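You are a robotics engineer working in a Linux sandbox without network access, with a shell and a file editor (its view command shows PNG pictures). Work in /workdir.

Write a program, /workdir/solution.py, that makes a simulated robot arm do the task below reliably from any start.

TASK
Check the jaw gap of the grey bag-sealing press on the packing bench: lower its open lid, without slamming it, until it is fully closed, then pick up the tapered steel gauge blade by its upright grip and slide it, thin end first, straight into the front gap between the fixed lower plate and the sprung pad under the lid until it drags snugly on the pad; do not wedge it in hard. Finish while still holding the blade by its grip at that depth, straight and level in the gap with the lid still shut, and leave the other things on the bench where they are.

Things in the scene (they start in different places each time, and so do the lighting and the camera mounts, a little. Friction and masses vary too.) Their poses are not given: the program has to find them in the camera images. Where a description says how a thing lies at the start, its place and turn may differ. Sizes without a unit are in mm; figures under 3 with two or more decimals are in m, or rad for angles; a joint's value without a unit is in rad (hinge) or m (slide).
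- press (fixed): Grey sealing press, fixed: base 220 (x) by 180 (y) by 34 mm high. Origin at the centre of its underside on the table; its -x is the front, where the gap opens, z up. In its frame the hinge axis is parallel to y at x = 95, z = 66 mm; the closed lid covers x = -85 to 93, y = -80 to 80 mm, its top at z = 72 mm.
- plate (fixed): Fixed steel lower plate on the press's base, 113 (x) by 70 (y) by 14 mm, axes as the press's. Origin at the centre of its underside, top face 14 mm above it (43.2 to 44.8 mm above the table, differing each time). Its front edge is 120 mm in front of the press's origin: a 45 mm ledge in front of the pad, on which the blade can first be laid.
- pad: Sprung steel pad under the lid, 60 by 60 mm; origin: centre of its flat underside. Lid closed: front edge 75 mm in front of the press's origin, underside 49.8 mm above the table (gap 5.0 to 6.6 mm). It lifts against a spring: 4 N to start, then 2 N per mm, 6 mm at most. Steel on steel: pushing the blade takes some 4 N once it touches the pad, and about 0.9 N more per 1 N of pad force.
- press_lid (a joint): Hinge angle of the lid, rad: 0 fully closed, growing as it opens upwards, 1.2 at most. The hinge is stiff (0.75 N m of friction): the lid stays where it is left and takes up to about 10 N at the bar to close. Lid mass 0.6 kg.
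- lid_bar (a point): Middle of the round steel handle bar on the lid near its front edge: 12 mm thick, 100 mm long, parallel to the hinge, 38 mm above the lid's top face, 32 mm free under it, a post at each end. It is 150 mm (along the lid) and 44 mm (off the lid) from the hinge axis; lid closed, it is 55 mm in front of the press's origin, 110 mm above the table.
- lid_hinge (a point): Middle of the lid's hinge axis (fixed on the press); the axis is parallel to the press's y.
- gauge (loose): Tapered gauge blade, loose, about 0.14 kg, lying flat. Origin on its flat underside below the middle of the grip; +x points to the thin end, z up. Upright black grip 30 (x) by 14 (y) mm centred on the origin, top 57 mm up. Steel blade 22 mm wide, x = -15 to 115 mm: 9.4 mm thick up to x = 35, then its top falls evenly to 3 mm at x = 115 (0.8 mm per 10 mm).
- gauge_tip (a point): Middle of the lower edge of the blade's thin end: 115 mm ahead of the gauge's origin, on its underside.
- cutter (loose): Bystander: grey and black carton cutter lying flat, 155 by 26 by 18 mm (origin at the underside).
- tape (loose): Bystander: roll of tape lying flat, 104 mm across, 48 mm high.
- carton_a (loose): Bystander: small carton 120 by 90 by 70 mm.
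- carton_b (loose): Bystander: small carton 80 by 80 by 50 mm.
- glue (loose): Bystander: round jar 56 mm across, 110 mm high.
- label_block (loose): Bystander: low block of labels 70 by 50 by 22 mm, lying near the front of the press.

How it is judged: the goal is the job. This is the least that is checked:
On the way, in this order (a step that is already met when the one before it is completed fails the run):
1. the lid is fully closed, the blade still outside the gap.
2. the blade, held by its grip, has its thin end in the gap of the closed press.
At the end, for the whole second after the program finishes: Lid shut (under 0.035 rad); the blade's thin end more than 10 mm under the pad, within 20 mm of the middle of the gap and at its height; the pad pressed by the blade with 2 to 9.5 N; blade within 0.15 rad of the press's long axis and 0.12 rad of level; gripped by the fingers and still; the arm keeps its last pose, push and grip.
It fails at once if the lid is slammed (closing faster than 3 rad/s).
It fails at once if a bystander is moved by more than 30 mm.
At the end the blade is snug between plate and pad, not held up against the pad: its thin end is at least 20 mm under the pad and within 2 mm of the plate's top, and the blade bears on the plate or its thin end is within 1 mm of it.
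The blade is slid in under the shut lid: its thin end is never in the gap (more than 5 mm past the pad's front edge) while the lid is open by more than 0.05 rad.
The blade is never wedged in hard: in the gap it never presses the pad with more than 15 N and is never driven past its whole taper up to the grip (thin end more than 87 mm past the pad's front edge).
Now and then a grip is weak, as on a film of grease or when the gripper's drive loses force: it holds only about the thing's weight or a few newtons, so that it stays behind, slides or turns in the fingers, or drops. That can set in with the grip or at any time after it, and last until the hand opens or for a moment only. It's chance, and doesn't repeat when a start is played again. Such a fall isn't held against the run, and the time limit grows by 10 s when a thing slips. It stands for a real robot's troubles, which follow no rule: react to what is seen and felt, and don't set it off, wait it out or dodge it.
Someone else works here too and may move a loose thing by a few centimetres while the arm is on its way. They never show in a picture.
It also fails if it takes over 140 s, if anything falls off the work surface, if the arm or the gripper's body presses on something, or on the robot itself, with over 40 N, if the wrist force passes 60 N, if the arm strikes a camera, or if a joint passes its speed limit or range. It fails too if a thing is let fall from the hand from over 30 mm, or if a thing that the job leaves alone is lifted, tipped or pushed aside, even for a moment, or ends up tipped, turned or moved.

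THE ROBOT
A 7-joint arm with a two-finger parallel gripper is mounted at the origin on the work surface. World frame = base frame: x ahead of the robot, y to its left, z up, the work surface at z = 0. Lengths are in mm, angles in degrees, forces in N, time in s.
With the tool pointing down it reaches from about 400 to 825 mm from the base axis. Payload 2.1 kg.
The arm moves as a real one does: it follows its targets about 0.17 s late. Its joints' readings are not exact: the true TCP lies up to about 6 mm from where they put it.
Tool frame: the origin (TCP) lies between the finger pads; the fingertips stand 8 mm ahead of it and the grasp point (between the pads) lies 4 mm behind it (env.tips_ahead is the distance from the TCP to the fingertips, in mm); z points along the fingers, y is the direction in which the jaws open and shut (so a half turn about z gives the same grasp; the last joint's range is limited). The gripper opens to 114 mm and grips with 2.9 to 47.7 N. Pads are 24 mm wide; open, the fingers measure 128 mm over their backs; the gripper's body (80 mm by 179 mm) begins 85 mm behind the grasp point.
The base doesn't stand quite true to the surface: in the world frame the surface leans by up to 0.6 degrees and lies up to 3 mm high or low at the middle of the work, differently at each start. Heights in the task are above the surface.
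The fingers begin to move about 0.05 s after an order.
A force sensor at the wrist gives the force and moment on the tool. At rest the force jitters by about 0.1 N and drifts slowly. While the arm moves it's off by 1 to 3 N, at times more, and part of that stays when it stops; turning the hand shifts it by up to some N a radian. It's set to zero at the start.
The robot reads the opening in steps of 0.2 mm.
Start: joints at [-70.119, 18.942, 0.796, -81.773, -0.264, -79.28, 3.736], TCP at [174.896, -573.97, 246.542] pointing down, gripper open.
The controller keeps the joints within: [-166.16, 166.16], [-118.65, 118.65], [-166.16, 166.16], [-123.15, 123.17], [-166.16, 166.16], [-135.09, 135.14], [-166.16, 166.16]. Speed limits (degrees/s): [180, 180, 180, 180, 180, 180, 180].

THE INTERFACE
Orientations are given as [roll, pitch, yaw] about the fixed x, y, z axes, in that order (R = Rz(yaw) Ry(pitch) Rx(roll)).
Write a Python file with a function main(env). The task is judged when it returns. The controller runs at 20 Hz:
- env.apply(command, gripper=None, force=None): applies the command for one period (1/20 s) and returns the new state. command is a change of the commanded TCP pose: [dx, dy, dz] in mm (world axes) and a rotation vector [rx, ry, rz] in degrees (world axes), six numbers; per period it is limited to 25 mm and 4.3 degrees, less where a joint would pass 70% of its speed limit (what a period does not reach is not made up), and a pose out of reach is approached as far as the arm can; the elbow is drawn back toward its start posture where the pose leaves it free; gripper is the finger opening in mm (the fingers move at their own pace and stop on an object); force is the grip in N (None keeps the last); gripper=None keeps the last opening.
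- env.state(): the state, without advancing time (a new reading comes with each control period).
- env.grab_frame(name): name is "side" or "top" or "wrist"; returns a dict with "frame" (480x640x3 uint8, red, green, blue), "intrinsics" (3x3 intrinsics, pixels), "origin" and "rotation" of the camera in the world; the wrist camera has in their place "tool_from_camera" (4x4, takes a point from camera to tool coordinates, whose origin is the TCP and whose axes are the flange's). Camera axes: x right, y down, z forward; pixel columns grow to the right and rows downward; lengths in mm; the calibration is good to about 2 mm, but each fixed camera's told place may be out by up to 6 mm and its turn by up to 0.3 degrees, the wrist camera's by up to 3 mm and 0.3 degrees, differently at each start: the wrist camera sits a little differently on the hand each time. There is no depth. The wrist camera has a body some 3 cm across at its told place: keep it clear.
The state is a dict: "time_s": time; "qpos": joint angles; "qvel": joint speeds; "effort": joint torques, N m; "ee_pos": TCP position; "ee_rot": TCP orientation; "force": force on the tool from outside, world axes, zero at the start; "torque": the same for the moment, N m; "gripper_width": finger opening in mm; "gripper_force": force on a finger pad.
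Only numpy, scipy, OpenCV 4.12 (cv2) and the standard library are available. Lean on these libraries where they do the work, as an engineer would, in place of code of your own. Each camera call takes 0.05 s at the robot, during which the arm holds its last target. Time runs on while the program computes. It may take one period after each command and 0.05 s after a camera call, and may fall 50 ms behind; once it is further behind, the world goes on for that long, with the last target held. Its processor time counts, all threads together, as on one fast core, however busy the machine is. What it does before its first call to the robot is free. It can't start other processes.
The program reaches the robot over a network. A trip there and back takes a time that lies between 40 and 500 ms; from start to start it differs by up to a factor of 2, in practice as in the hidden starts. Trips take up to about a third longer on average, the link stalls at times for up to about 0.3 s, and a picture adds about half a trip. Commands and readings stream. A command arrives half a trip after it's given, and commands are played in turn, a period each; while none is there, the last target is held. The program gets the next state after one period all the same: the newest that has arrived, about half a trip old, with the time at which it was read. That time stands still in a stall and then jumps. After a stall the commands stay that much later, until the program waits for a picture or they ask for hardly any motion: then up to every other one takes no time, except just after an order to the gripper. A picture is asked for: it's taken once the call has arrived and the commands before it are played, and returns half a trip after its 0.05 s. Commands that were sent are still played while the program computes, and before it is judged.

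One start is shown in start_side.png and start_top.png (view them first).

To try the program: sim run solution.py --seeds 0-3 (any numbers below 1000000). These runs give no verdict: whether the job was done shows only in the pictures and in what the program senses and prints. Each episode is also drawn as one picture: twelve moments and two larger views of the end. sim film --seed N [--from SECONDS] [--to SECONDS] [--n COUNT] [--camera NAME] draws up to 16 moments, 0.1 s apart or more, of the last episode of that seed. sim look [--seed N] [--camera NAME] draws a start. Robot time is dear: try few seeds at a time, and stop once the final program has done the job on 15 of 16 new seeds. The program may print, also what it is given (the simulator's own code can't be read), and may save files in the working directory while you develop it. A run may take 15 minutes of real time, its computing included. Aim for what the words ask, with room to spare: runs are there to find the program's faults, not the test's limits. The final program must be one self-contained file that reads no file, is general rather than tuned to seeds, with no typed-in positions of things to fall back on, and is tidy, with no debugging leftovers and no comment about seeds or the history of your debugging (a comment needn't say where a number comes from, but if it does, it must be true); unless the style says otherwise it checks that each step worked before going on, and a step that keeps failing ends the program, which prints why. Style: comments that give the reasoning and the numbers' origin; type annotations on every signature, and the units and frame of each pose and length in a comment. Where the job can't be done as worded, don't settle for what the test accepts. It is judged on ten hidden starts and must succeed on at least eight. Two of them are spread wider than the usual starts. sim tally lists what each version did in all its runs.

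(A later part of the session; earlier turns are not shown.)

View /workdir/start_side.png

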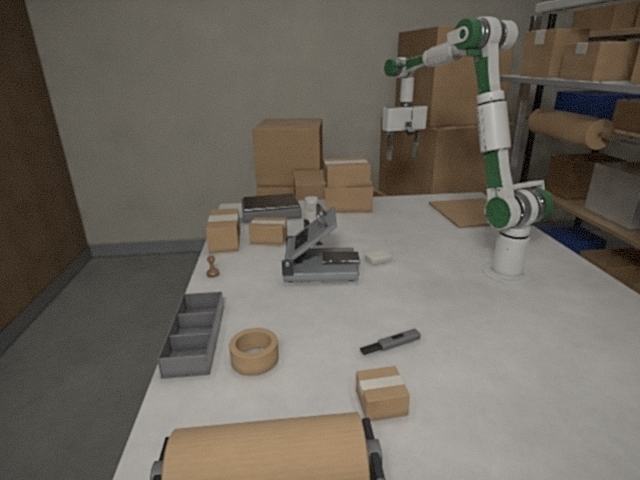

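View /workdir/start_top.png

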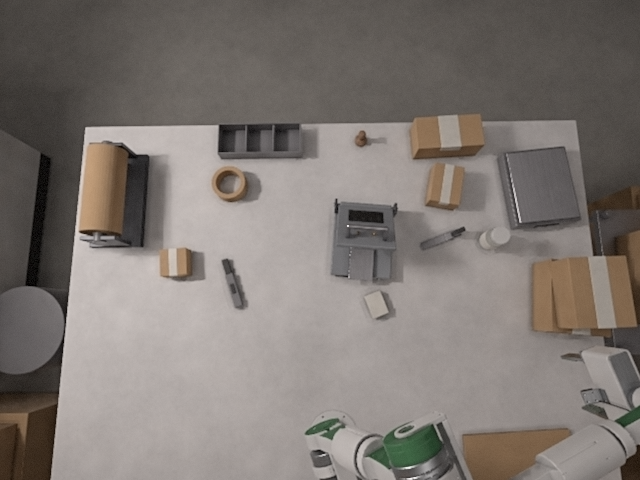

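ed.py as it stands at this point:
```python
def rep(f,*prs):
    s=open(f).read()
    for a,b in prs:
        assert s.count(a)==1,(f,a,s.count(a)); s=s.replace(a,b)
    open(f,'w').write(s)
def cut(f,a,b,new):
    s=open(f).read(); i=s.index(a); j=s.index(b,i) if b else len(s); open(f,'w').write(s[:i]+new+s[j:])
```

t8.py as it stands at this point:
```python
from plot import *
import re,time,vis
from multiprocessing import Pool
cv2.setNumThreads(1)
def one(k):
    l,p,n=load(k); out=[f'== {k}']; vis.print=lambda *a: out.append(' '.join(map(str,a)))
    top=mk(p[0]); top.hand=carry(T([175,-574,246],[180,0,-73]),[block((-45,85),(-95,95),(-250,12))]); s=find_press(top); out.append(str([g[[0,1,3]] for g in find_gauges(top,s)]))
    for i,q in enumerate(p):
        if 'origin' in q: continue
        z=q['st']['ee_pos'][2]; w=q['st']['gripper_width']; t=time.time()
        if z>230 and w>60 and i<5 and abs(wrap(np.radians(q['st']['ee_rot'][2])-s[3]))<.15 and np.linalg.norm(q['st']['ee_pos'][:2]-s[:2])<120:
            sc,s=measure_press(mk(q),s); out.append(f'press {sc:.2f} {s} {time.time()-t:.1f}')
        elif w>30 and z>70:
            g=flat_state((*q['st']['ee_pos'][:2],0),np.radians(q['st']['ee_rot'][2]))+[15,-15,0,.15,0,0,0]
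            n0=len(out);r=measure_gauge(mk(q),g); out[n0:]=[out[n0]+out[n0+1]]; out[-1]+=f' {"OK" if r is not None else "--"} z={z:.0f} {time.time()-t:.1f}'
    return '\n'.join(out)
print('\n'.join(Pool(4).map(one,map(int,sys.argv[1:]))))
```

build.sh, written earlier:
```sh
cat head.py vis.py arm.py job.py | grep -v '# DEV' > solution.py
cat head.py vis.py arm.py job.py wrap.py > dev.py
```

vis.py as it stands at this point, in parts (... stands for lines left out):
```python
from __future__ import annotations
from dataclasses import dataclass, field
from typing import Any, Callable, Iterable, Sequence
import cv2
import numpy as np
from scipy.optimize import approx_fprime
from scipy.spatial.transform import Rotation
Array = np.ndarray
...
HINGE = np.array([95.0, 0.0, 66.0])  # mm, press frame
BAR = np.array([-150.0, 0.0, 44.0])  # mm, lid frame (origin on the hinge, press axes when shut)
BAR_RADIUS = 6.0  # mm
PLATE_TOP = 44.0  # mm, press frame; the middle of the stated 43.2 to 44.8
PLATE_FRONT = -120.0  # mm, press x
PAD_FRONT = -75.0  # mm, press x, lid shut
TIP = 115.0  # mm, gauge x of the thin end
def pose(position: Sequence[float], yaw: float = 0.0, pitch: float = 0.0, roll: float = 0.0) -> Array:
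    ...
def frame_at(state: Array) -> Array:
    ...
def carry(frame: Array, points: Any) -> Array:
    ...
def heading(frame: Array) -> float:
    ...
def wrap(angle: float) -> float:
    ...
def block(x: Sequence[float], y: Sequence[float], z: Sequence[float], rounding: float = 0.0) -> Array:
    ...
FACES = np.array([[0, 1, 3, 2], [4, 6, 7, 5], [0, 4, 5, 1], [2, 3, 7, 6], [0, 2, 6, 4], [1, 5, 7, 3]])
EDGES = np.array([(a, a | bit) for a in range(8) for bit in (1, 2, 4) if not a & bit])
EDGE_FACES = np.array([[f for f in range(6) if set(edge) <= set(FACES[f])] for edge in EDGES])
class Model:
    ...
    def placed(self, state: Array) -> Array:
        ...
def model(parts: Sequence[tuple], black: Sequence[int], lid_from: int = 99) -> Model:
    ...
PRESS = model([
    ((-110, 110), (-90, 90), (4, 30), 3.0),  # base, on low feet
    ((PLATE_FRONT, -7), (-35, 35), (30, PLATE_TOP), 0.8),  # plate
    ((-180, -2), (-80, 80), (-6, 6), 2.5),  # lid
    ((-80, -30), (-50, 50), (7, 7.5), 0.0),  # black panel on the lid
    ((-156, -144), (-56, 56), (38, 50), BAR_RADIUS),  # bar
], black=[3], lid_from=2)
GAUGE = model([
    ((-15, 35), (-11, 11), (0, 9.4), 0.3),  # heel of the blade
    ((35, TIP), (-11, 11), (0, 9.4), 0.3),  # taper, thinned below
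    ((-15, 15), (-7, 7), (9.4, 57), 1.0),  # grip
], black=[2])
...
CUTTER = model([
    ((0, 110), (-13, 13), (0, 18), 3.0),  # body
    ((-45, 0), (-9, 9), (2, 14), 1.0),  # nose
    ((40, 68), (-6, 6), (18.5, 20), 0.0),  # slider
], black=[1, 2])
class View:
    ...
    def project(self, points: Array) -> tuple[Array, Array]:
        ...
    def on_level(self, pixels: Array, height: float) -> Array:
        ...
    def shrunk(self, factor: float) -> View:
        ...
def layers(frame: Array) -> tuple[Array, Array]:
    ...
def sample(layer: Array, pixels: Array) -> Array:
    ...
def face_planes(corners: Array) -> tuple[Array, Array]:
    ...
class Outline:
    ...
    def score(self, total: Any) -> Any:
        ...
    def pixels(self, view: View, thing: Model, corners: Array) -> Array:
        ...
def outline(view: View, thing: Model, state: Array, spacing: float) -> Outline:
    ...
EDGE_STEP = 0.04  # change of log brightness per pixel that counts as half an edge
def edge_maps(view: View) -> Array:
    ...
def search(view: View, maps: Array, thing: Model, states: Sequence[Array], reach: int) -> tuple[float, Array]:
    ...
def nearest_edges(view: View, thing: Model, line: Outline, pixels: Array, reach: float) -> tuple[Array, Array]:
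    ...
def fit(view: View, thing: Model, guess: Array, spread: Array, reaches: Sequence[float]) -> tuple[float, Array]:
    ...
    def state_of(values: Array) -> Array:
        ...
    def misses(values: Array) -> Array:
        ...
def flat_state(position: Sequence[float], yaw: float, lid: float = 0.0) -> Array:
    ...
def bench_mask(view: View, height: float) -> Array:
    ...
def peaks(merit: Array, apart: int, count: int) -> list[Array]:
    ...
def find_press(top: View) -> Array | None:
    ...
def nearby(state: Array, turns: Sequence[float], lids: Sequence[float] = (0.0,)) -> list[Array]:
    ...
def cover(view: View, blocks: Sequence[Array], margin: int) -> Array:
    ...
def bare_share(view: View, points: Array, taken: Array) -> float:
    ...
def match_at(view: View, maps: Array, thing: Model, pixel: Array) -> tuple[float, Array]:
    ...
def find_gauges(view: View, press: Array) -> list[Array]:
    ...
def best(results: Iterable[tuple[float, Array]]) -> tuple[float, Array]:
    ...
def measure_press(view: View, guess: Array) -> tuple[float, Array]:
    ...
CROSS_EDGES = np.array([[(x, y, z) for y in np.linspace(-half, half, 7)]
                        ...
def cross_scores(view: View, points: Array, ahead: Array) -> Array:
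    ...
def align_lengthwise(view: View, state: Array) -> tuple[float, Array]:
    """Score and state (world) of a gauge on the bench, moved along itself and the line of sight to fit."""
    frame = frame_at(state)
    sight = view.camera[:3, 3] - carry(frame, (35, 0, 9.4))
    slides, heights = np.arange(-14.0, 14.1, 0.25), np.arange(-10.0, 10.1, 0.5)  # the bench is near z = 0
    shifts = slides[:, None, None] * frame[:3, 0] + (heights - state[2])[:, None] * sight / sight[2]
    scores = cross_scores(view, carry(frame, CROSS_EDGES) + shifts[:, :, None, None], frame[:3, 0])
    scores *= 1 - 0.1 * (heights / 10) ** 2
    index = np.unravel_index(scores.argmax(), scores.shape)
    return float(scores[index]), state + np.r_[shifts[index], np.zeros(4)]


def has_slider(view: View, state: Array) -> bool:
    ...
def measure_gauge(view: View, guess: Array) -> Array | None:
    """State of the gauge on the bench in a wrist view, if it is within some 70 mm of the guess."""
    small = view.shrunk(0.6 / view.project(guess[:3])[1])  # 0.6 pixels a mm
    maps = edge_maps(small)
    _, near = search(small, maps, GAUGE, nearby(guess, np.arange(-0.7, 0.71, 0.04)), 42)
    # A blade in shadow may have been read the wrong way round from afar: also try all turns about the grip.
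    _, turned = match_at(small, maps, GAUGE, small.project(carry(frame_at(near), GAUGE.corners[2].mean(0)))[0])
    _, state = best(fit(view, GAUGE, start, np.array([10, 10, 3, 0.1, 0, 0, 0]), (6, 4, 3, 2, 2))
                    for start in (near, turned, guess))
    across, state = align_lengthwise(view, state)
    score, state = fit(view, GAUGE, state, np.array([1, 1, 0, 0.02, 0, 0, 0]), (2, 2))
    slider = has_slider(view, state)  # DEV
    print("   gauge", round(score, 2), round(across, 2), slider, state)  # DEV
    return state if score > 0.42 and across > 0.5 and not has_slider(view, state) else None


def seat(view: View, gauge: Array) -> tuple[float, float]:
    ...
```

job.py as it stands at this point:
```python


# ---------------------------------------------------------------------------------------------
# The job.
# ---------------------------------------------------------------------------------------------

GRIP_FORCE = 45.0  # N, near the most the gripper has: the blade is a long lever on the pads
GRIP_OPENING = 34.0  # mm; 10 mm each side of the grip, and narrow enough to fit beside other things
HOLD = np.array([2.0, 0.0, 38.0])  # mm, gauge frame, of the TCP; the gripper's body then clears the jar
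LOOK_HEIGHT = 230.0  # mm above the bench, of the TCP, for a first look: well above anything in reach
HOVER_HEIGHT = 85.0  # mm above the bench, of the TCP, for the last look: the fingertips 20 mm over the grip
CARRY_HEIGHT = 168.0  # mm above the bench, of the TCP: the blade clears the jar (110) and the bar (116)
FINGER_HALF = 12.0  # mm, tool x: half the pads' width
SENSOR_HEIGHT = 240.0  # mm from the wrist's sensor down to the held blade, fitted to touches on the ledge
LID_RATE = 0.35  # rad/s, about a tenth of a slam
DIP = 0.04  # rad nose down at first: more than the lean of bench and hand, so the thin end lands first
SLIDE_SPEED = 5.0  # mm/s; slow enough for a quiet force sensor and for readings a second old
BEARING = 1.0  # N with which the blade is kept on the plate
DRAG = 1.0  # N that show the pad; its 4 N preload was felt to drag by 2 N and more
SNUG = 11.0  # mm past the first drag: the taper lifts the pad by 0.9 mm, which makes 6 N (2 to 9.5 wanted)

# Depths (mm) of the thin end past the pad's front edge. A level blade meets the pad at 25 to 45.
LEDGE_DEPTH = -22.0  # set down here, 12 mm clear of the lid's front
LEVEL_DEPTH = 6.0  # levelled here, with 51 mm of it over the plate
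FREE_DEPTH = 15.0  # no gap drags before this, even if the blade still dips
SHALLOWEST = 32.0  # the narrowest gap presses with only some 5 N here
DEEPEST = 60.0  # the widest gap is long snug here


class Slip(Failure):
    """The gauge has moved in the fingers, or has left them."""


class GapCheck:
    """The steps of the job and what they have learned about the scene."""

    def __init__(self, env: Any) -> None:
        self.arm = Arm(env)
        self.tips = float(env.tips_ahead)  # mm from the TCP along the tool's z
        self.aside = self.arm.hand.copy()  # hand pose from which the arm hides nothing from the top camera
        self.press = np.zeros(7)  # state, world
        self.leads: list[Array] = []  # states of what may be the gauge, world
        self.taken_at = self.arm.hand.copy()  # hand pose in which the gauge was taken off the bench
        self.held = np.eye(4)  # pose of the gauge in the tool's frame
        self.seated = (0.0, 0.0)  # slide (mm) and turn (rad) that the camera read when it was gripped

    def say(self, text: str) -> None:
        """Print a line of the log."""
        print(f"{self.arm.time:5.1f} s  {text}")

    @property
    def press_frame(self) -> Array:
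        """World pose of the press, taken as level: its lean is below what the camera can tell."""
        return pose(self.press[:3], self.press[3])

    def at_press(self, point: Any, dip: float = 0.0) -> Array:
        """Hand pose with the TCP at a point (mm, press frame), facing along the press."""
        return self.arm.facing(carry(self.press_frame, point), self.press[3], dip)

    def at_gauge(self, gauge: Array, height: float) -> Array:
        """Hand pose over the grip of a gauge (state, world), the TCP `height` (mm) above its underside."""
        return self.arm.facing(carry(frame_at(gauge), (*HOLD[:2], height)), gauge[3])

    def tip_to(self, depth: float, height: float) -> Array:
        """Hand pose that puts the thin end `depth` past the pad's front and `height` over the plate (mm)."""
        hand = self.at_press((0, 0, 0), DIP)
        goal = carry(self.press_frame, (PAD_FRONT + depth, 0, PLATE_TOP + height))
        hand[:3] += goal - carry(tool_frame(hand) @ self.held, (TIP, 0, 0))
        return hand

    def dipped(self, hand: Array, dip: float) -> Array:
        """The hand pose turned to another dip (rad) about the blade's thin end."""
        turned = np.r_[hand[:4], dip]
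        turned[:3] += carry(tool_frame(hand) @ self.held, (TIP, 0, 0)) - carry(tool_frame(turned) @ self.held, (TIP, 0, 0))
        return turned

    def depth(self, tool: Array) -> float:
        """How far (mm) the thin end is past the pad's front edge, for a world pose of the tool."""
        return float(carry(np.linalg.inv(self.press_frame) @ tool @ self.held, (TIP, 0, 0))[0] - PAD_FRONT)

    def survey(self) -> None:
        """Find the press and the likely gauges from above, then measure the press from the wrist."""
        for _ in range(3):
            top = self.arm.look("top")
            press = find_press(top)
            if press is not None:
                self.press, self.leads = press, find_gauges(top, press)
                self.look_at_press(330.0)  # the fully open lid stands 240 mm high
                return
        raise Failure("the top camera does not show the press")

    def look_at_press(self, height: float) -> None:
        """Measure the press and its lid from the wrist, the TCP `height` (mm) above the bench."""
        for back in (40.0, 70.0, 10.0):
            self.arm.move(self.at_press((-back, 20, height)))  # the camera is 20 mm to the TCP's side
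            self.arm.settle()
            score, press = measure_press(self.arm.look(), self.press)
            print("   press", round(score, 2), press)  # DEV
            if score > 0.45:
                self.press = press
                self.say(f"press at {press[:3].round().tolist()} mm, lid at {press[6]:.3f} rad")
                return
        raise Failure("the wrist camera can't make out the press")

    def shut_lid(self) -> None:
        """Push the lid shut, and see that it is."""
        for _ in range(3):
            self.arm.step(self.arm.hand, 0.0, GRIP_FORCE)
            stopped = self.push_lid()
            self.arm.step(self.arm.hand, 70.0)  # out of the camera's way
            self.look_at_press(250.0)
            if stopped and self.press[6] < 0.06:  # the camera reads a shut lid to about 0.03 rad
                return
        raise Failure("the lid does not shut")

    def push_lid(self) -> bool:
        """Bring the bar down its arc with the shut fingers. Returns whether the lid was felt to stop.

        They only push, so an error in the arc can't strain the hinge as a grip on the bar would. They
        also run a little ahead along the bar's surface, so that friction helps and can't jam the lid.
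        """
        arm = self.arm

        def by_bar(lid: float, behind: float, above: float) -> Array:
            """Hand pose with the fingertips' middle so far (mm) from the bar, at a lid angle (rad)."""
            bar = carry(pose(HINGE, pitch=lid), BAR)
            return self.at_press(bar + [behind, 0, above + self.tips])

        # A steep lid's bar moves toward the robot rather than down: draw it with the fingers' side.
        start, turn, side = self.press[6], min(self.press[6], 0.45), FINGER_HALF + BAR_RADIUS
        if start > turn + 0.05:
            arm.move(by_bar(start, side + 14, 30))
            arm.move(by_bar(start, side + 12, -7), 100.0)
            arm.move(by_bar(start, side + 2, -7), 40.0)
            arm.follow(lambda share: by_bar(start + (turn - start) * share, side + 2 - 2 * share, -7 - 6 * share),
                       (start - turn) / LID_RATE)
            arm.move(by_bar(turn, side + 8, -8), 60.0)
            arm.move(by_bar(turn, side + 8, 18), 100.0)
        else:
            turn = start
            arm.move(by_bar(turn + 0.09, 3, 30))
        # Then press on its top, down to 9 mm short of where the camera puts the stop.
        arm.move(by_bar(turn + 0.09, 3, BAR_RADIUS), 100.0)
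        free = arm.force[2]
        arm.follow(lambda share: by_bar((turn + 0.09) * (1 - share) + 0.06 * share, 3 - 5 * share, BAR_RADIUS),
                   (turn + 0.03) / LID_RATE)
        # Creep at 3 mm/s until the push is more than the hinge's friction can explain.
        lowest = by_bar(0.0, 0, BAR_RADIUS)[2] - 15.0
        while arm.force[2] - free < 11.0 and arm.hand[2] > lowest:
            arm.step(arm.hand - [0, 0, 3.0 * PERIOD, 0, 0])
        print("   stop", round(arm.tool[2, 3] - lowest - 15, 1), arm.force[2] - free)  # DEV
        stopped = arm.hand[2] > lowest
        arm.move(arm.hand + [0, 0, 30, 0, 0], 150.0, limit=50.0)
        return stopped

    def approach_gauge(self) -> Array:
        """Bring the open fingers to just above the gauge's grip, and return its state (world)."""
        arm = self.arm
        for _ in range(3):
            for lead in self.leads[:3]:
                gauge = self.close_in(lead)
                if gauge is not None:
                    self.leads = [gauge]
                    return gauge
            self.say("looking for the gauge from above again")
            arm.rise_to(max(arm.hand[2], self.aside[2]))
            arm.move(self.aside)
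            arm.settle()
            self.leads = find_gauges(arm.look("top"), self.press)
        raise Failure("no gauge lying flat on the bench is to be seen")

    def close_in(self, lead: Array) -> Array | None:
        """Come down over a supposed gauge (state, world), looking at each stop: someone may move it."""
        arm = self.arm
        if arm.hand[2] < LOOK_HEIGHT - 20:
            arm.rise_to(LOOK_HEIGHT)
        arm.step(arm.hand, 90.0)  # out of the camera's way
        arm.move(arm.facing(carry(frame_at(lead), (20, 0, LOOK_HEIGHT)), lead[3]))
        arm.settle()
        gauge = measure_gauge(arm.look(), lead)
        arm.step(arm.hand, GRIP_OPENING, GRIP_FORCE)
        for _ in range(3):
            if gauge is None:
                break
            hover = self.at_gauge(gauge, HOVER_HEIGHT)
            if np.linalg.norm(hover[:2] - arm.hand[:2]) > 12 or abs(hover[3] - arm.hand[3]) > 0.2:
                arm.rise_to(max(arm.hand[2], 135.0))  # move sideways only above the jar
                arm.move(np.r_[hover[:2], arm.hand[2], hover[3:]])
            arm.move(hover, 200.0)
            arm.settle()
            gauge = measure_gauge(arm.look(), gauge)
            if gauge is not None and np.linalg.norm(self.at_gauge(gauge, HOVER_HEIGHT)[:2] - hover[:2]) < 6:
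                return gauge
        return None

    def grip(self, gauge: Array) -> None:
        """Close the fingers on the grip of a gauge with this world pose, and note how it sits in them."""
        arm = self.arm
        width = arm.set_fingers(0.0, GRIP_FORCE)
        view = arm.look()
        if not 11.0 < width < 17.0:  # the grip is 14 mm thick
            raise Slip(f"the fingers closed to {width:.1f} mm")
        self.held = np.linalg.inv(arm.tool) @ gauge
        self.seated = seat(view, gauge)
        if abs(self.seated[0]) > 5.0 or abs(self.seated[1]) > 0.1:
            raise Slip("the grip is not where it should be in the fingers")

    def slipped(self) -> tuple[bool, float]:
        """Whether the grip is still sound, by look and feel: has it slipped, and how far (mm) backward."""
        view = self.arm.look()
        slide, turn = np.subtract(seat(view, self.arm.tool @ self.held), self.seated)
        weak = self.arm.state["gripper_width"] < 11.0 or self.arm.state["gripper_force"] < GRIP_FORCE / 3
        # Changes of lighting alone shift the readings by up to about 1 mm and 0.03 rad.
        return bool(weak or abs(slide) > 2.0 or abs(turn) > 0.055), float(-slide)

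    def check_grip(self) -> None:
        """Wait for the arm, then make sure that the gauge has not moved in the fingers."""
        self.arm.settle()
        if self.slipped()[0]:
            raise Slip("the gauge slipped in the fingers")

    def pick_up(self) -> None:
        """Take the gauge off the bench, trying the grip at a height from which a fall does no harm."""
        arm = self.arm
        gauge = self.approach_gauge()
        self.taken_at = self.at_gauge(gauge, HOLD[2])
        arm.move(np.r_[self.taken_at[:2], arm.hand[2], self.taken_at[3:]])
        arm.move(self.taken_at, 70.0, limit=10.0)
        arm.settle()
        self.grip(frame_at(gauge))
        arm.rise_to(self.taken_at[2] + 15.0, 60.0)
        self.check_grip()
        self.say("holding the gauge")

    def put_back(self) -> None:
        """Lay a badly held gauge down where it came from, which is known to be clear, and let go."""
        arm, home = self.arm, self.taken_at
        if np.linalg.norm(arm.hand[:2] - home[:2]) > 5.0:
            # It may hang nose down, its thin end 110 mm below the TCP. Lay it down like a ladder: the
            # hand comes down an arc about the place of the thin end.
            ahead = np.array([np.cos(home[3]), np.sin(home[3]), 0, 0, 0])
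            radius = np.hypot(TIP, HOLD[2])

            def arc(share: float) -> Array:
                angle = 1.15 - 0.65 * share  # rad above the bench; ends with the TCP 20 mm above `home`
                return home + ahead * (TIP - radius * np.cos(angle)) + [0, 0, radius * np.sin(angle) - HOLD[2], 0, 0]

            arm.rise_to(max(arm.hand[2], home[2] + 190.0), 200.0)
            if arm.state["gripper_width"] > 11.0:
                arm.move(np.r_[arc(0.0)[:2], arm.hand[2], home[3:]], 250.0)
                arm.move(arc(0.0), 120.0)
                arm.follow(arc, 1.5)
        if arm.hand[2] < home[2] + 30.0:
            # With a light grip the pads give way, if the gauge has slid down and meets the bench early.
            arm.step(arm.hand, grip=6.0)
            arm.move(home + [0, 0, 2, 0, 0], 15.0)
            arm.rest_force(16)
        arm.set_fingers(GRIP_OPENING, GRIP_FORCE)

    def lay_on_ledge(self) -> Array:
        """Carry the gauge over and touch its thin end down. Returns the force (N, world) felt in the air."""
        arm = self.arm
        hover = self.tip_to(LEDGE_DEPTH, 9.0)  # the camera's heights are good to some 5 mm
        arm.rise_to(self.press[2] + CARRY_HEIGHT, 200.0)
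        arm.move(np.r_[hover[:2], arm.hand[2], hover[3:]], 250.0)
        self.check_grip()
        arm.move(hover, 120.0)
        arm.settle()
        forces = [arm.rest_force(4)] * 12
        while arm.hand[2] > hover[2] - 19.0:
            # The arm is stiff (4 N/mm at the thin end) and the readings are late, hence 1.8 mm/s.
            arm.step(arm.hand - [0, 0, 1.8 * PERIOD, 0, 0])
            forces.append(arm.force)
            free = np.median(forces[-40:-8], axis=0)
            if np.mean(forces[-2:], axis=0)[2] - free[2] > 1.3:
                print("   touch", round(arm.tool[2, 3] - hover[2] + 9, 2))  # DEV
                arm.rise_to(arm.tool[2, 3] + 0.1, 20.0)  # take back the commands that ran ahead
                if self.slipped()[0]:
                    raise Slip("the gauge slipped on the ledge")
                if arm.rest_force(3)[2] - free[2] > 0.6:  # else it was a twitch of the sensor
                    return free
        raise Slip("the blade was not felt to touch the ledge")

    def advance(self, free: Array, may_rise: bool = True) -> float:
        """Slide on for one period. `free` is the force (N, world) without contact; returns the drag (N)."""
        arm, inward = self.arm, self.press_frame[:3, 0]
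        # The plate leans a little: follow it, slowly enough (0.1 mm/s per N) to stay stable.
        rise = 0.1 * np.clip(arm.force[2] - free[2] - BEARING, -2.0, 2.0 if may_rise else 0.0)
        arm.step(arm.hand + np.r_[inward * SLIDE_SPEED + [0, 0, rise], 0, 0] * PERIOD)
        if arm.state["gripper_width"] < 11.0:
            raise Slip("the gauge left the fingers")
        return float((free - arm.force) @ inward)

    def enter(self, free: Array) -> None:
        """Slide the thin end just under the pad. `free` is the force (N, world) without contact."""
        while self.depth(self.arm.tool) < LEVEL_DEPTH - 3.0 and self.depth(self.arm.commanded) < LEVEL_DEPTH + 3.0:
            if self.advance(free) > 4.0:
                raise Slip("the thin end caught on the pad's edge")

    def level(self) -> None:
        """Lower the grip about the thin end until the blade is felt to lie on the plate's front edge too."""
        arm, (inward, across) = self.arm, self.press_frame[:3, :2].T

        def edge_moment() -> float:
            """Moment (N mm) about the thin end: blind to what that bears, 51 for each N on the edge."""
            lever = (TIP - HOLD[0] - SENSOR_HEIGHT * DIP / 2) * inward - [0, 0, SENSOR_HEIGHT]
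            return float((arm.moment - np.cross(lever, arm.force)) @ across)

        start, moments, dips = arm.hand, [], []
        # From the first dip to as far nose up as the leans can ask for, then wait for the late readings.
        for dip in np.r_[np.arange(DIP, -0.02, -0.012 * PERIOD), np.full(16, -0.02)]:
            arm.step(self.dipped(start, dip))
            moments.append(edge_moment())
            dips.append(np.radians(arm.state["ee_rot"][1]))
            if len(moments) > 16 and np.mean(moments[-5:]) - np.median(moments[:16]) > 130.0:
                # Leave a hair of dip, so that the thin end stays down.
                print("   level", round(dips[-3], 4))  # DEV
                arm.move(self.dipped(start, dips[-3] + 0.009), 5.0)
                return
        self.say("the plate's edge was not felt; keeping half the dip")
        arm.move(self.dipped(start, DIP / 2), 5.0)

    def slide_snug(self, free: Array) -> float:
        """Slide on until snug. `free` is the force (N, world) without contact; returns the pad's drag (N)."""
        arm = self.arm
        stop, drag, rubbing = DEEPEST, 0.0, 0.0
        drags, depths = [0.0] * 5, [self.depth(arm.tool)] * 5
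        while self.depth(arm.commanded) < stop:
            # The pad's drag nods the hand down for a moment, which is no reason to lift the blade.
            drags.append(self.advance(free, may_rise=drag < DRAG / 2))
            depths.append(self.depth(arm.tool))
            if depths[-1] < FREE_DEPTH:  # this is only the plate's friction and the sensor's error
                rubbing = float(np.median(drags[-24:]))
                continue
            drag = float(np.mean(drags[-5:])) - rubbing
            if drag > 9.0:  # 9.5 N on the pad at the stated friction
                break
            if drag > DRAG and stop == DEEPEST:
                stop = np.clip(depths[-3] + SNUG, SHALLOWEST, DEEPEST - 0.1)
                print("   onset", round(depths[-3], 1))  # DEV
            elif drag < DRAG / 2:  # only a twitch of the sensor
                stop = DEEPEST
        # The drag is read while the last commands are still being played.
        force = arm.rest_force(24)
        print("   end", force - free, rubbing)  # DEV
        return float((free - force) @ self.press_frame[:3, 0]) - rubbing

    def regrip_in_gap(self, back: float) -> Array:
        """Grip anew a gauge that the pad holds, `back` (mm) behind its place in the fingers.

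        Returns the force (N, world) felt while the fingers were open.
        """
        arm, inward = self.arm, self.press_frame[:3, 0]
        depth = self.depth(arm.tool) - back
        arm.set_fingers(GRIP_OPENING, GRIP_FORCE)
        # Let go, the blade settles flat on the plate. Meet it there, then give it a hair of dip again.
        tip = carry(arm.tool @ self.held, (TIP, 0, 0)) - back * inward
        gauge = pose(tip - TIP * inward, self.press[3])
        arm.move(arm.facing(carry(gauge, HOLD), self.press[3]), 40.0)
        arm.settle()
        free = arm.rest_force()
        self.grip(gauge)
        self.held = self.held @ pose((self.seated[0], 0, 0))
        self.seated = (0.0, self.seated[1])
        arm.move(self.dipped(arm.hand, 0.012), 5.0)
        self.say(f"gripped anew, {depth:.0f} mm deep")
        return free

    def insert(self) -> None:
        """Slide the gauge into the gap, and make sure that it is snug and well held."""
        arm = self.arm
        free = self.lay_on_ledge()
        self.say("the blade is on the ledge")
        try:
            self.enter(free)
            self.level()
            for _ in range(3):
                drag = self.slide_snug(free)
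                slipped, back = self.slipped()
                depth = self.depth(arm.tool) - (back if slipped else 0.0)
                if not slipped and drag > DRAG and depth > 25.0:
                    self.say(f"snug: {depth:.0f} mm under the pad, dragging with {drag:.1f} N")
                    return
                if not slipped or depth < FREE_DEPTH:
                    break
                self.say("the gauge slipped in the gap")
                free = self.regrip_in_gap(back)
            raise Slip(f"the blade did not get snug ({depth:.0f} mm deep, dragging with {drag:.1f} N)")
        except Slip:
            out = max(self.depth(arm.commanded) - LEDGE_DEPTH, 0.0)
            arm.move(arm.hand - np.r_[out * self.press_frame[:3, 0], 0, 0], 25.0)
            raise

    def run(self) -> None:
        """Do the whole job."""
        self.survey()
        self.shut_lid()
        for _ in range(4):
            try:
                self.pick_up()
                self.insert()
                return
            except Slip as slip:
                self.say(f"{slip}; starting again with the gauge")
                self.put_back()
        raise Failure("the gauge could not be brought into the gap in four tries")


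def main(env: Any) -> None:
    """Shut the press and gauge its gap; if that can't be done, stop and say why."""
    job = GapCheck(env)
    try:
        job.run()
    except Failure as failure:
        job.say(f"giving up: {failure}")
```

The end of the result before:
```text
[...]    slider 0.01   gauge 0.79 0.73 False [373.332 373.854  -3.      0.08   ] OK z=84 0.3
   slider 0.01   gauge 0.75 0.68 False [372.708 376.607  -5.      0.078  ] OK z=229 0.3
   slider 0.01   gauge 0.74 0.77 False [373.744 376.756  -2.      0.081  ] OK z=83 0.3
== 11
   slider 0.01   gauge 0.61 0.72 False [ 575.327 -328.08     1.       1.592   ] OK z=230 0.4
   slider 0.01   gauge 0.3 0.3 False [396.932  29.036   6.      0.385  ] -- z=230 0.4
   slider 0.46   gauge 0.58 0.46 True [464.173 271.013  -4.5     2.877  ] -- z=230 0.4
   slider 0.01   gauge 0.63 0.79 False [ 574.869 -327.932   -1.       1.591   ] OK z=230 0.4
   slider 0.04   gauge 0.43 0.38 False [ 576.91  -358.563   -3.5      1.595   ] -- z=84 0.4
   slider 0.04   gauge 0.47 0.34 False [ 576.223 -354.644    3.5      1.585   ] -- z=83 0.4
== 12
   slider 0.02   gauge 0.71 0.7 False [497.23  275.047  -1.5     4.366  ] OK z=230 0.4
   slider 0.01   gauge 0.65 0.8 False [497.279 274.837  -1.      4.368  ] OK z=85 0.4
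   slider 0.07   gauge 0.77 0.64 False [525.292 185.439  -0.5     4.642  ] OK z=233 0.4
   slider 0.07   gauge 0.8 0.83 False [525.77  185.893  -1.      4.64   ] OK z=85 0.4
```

```bash
cd /workdir; python3 - <<'E'
from ed import *
rep('vis.py',("np.arange(-14.0, 14.1, 0.25), np.arange(-10.0, 10.1, 0.5)","np.arange(-40.0, 40.1, 0.25), np.arange(-10.0, 10.1, 0.5)"),
("    score, state = fit(view, GAUGE, state, np.array([1, 1, 0, 0.02, 0, 0, 0]), (2, 2))","    score, state = fit(view, GAUGE, state, np.array([1, 1, 0, 0.02, 0, 0, 0]), (3, 2, 2))"),
("    return state if score > 0.42 and across > 0.5 and","    # The gauge was seen to score about 0.7 on both counts, other things 0.5 at most on the cross edges.\n    return state if score > 0.42 and across > 0.55 and"))
rep('job.py',("(turn + 0.09) * (1 - share) + 0.06 * share","(turn + 0.09) * (1 - share) + 0.07 * share"),("(turn + 0.03) / LID_RATE","(turn + 0.02) / LID_RATE"),("down to 9 mm short","down to 10 mm short"))
cut('job.py','    def lay_on_ledge','        forces = [arm.rest_force(4)]','''    def carry_over(self) -> None:
        """Carry the gauge until its thin end hovers over the ledge."""
        arm = self.arm
        hover = self.tip_to(LEDGE_DEPTH, 9.0)  # the camera's heights are good to some 5 mm
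        arm.rise_to(self.press[2] + CARRY_HEIGHT, 200.0)
        arm.move(np.r_[hover[:2], arm.hand[2], hover[3:]], 250.0)
        self.check_grip()
        arm.move(hover, 120.0)

    def touch_down(self) -> Array:
        """Lower the thin end onto the ledge. Returns the force (N, world) that was felt in the air."""
        arm = self.arm
        arm.settle()
        lowest = arm.hand[2] - 18.0
''')
rep('job.py',("while arm.hand[2] > hover[2] - 19.0:","while arm.hand[2] > lowest:"),("round(arm.tool[2, 3] - hover[2] + 9, 2)","round(arm.tool[2, 3] - lowest - 9, 2)"))
cut('job.py','    def level(','        start, moments','''    def tip_moment(self) -> float:
        """Moment (N mm) on the hand about the blade's thin end, around the press's y.

        It is blind to what the thin end bears. The plate pushing up further back makes it rise, the pad
        pressing down makes it fall, each by its force times its distance from the thin end.
        """
        inward, across = self.press_frame[:3, :2].T
        lever = (TIP - HOLD[0] - SENSOR_HEIGHT * DIP / 2) * inward - [0, 0, SENSOR_HEIGHT]
        return float((self.arm.moment - np.cross(lever, self.arm.force)) @ across)

    def level(self) -> None:
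        """Lower the grip about the thin end until the blade is felt to lie on the plate's front edge too."""
        arm = self.arm
''')
rep('job.py',("edge_moment())","self.tip_moment())"),("> 130.0:","> 130.0:  # 2.5 N on the edge"))
cut('job.py','    def slide_snug','    def run','''    def slide_snug(self, free: Array) -> tuple[float, float]:
        """Slide on until snug. `free` is the force (N, world) without contact.

        Returns the pad's drag (N), and the force (N) with which it presses the thin end onto the plate.
        """
        arm = self.arm
        stop, drag, rubbing, unloaded = DEEPEST, 0.0, 0.0, self.tip_moment()
        drags, depths, moments = [], [], []
        while self.depth(arm.commanded) < stop:
            # The pad's drag nods the hand down for a moment, which is no reason to lift the blade.
            drags.append(self.advance(free, may_rise=drag < DRAG / 2))
            depths.append(self.depth(arm.tool))
            moments.append(self.tip_moment())
            if depths[-1] < FREE_DEPTH:  # this is only the plate's friction and the sensor's error
                rubbing, unloaded = float(np.median(drags[-24:])), float(np.median(moments[-24:]))
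                continue
            drag = float(np.mean(drags[-5:])) - rubbing
            if drag > 9.0:  # 9.5 N on the pad at the stated friction
                break
            if drag > DRAG and stop == DEEPEST:
                stop = np.clip(np.mean(depths[-5:]) + SNUG, SHALLOWEST, DEEPEST - 0.1)
                print("   onset", round(depths[-3], 1))  # DEV
            elif drag < DRAG / 2:  # only a twitch of the sensor
                stop = DEEPEST
        for _ in range(30):  # the last commands are still being played
            arm.step(arm.hand)
            drags.append(float((free - arm.force) @ self.press_frame[:3, 0]))
            moments.append(self.tip_moment())
        print("   end", arm.force - free, rubbing)  # DEV
        return (float(np.mean(drags[-24:])) - rubbing,
                (unloaded - float(np.mean(moments[-16:]))) / max(self.depth(arm.tool), FREE_DEPTH))

    def regrip_in_gap(self, back: float) -> None:
        """Grip anew a gauge that the press holds, `back` (mm) behind its place in the fingers."""
        arm, inward = self.arm, self.press_frame[:3, 0]
        # Let go, the blade settles flat on the plate, its thin end where it was.
        gauge = pose(carry(arm.tool @ self.held, (TIP, 0, 0)) - (back + TIP) * inward, self.press[3])
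        arm.set_fingers(GRIP_OPENING, GRIP_FORCE)
        arm.move(arm.facing(carry(gauge, HOLD), self.press[3]), 40.0)
        arm.settle()
        self.grip(gauge)

    def withdraw(self) -> None:
        """Draw the blade straight back until its thin end is on the ledge."""
        out = max(self.depth(self.arm.commanded) - LEDGE_DEPTH, 0.0)
        self.arm.move(self.arm.hand - np.r_[out * self.press_frame[:3, 0], 0, 0], 30.0)

    def insert(self) -> None:
        """From over the ledge, slide the gauge into the gap, and make sure that it is snug and well held."""
        arm = self.arm
        for _ in range(3):
            free = self.touch_down()
            self.say("the blade is on the ledge")
            self.enter(free)
            self.level()
            drag, pressure = self.slide_snug(free)
            slipped, back = self.slipped()
            depth = self.depth(arm.tool) - (back if slipped else 0.0)
            reading = f"{depth:.0f} mm under the pad, which drags by {drag:.1f} N and presses with about {pressure:.1f} N"
            # A blade that rocks on the plate's edge drags too, but is not pressed onto its thin end.
            if not slipped and drag > DRAG and pressure > 2.0 and depth > 25.0:
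                self.say(f"snug: {reading}")
                return
            self.say(f"{'slipped' if slipped else 'not snug'}: {reading}")
            if depth < FREE_DEPTH or arm.state["gripper_width"] < 11.0 and back < 15.0:
                raise Slip("the gauge can't be gripped anew where it is")
            self.regrip_in_gap(back if slipped else 0.0)
            self.withdraw()
            arm.move(self.dipped(arm.hand, DIP) + [0, 0, 4, 0, 0], 30.0)
        raise Failure("the blade does not get snug in the gap")

''')
cut('job.py','    def run','def main','''    def run(self) -> None:
        """Do the whole job."""
        self.survey()
        self.shut_lid()
        for _ in range(4):
            try:
                self.pick_up()
                self.carry_over()
                self.insert()
                return
            except Slip as slip:
                self.say(f"{slip}; starting again with the gauge")
                self.put_back()
        raise Failure("the gauge could not be brought into the gap in four tries")


''')
rep('job.py',('''        if np.linalg.norm(arm.hand[:2] - home[:2]) > 5.0:
''','''        if np.linalg.norm(arm.hand[:2] - home[:2]) > 5.0:
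            self.withdraw()
'''),
('''        if arm.state["gripper_width"] < 11.0:
            raise Slip("the gauge left the fingers")
''',''),
('''        while self.depth(arm.commanded) < stop:
''','''        while self.depth(arm.commanded) < stop and arm.state["gripper_width"] > 11.0:
'''),
('''            if self.advance(free) > 4.0:
                raise Slip("the thin end caught on the pad's edge")
''','''            if self.advance(free) > 4.0:
                raise Slip("the thin end caught on the pad's edge")
            if self.arm.state["gripper_width"] < 11.0:
                raise Slip("the gauge left the fingers")
'''),
('''            if depth < FREE_DEPTH or arm.state["gripper_width"] < 11.0 and back < 15.0:
                raise Slip("the gauge can't be gripped anew where it is")
''','''            if depth < FREE_DEPTH:
                raise Slip("the press would not hold the blade for a new grip")
'''))
E
OMP_NUM_THREADS=1 python3 t8.py 3 4 11 | grep 'gauge\|==' | sed 's/ 0\.  *0\.  *0\.  *\]/]/'
sh build.sh
mk(){ cat dev.py fault.py > $1; echo "TRIG,DELAY,LAST,DROP=$2" >> $1; }
mk f2.py "'level',1,99,False"; mk f3.py "'holding the gauge',2.6,0.5,True"
sim run f2.py --seeds 3; sim run f3.py --seeds 5
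```

```text
== 3
   slider 0.22   gauge 0.44 0.47 True [493.377 317.431   4.5    -2.509  ] -- z=200 0.7
   slider 0.01   gauge 0.78 0.71 False [ 500.629 -269.733   -2.       2.028   ] OK z=200 0.4
   slider 0.01   gauge 0.63 0.48 False [428.991 273.966   8.      0.628  ] -- z=200 0.3
   slider 0.01   gauge 0.72 0.7 False [ 501.032 -269.417   -2.       2.027   ] OK z=200 0.3
   slider 0.01   gauge 0.64 0.76 False [ 502.899 -270.169   -3.       2.03    ] OK z=83 0.3
== 4
   slider 0.02   gauge 0.69 0.7 False [ 579.852 -268.204   -0.5      2.556   ] OK z=200 0.6
   slider 0.02   gauge 0.72 0.76 False [ 579.925 -268.21    -1.       2.557   ] OK z=84 0.4
   slider 0.01   gauge 0.2 0.25 False [766.755 324.047  -2.     -1.701  ] -- z=200 0.4
   slider 0.01   gauge 0.43 0.42 False [424.091 334.612   2.5     2.542  ] -- z=200 0.4
   slider 0.01   gauge 0.7 0.71 False [ 579.627 -268.213    0.5      2.557   ] OK z=200 0.5
   slider 0.02   gauge 0.71 0.76 False [ 579.903 -268.271   -1.       2.557   ] OK z=85 0.4
   slider 0.03   gauge 0.18 0.44 False [757.461 351.403   3.5     4.501  ] -- z=200 0.4
   slider 0.02   gauge 0.3 0.49 False [512.671 -57.193   6.      4.888  ] -- z=200 0.3
   slider 0.02   gauge 0.71 0.71 False [ 579.595 -268.299    0.5      2.557   ] OK z=200 0.4
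   slider 0.02   gauge 0.7 0.77 False [ 579.97  -268.185   -1.       2.559   ] OK z=85 0.3
   slider 0.01   gauge 0.31 0.51 False [512.654 -47.372   0.5    -3.002  ] -- z=200 0.3
   slider 0.04   gauge 0.17 0.37 False [754.68  351.559   5.      4.521  ] -- z=200 0.3
== 11
   slider 0.0   gauge 0.66 0.72 False [ 575.404 -328.045    1.       1.586   ] OK z=230 0.5
   slider 0.01   gauge 0.16 0.37 False [423.515  39.712   4.5     0.389  ] -- z=230 0.3
   slider 0.46   gauge 0.58 0.46 True [464.158 271.007  -4.5     2.877  ] -- z=230 0.3
   slider 0.0   gauge 0.69 0.79 False [ 575.04  -327.939   -1.       1.583   ] OK z=230 0.4
   slider 0.01   gauge 0.65 0.76 False [ 575.919 -327.67    -2.5      1.585   ] OK z=84 0.5
   slider 0.01   gauge 0.46 0.65 False [ 575.349 -328.618    3.       1.579   ] OK z=83 0.4
seed 3: ran (107.48 s, 1.57 s of it while the program computed)
  peaks (forces smoothed over 0.04 s; joint_speed as a share of its limit): {'wrist_N': 17.27, 'joint_speed': 0.51}; upsets: ['gauge was moved 25 mm at 23.9 s']
  printed:
       press 0.76 [590.354 -55.627  -2.155   0.034   0.004   0.005   0.745]
      7.6 s  press at [590.0, -56.0, -2.0] mm, lid at 0.745 rad
       stop -0.2 11.077176696118652
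       press 0.69 [590.978 -55.641  -0.94    0.034  -0.     -0.001  -0.004]
     22.2 s  press at [591.0, -56.0, -1.0] mm, lid at -0.004 rad
       slider 0.0
       gauge 0.7 0.75 False [ 575.398 -327.943    0.       1.584    0.       0.       0.   ]
       slider 0.0
       slider 0.01
       gauge 0.64 0.84 False [ 575.985 -327.679   -2.       1.581    0.       0.       0.   ]
       slider 0.01
       seat -0.25 0.0 1.03
       seat -0.25 0.0 1.02
     34.6 s  holding the gauge
       seat -0.25 0.0 1.05
       touch -2.56
       seat -0.25 0.0 1.05
     50.3 s  the blade is on the ledge
       level -0.0063
       onset 36.7
       end [-2.582 -0.258  3.332] 0.16054706542454678
       seat -0.75 0.0 1.03
     71.8 s  not snug: 48 mm under the pad, which drags by 2.9 N and presses with about -8.5 N
       seat -0.75 0.0 1.05
       touch 3.9
       seat -1.0 -0.01 1.05
     84.5 s  the blade is on the ledge
       level -0.002
       onset 35.4
       end [-2.604 -0.17   2.579] 0.3419081627021373
       seat -0.75 0.0 1.04
    105.7 s  snug: 47 mm under the pad, which drags by 2.3 N and presses with about 3.4 N
    log 13
seed 3 drawn, picture: /workdir/pics/film_22_3.png
1 run
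seed 5: ran (94.34 s, 3.07 s of it while the program computed)
  peaks (forces smoothed over 0.04 s; joint_speed as a share of its limit): {'wrist_N': 15.92, 'joint_speed': 0.23}
  printed:
       press 0.74 [628.196 157.419  -0.491  -0.145   0.003   0.003   0.517]
      8.5 s  press at [628.0, 157.0, -0.0] mm, lid at 0.517 rad
       stop 1.3 11.418365478619963
       press 0.62 [628.479 157.705  -0.798  -0.147   0.001  -0.002  -0.018]
     21.2 s  press at [628.0, 158.0, -1.0] mm, lid at -0.018 rad
       slider 0.01
       gauge 0.75 0.71 False [449.503 357.955   0.      0.115   0.      0.      0.   ]
       slider 0.01
       slider 0.01
       gauge 0.81 0.77 False [450.624 358.027   0.      0.115   0.      0.      0.   ]
       slider 0.01
       seat 0.0 0.01 0.94
       seat 0.0 0.01 0.91
     31.5 s  holding the gauge
       seat -16.5 0.32 0.62
     35.5 s  the gauge slipped in the fingers; starting again with the gauge
       slider 0.01
       gauge 0.33 0.46 False [539.793 392.621  -2.5     2.607   0.      0.      0.   ]
     39.9 s  looking for the gauge from above again
       slider 0.01
       gauge 0.14 0.37 False [461.653 -80.875  -3.      5.939   0.      0.      0.   ]
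       slider 0.0
       gauge 0.62 0.59 False [400.126 192.778   2.5     6.103   0.      0.      0.   ]
       slider 0.0
       slider 0.0
       gauge 0.53 0.53 False [408.566 191.162  -8.5     6.131   0.      0.      0.   ]
       slider 0.02
       gauge 0.55 0.6 False [ 474.206 -257.242    6.       0.042    0.       0.       0.   ]
       slider 0.02
       slider 0.02
       gauge 0.48 0.6 False [ 476.65  -256.614    2.5      0.045    0.       0.       0.   ]
       slider 0.02
     67.6 s  the fingers closed to 0.4 mm; starting again with the gauge
       slider 0.03
       gauge 0.46 0.61 False [ 475.845 -255.408    3.5      0.009    0.       0.       0.   ]
       slider 0.03
       slider 0.04
       gauge 0.44 0.63 False [ 476.877 -257.002    1.5      0.02     0.       0.       0.   ]
       slider 0.04
     79.2 s  the fingers closed to 0.4 mm; starting again with the gauge
       slider 0.02
       gauge 0.43 0.57 False [ 475.906 -255.935    1.5      0.04     0.       0.       0.   ]
       slider 0.02
       slider 0.03
       gauge 0.51 0.67 False [ 476.859 -256.552    1.5      0.042    0.       0.       0.   ]
       slider 0.03
     90.5 s  the fingers closed to 0.4 mm; starting again with the gauge
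     92.8 s  giving up: the gauge could not be brought into the gap in four tries
    log 14
seed 5 drawn, picture: /workdir/pics/film_23_5.png
1 run
```

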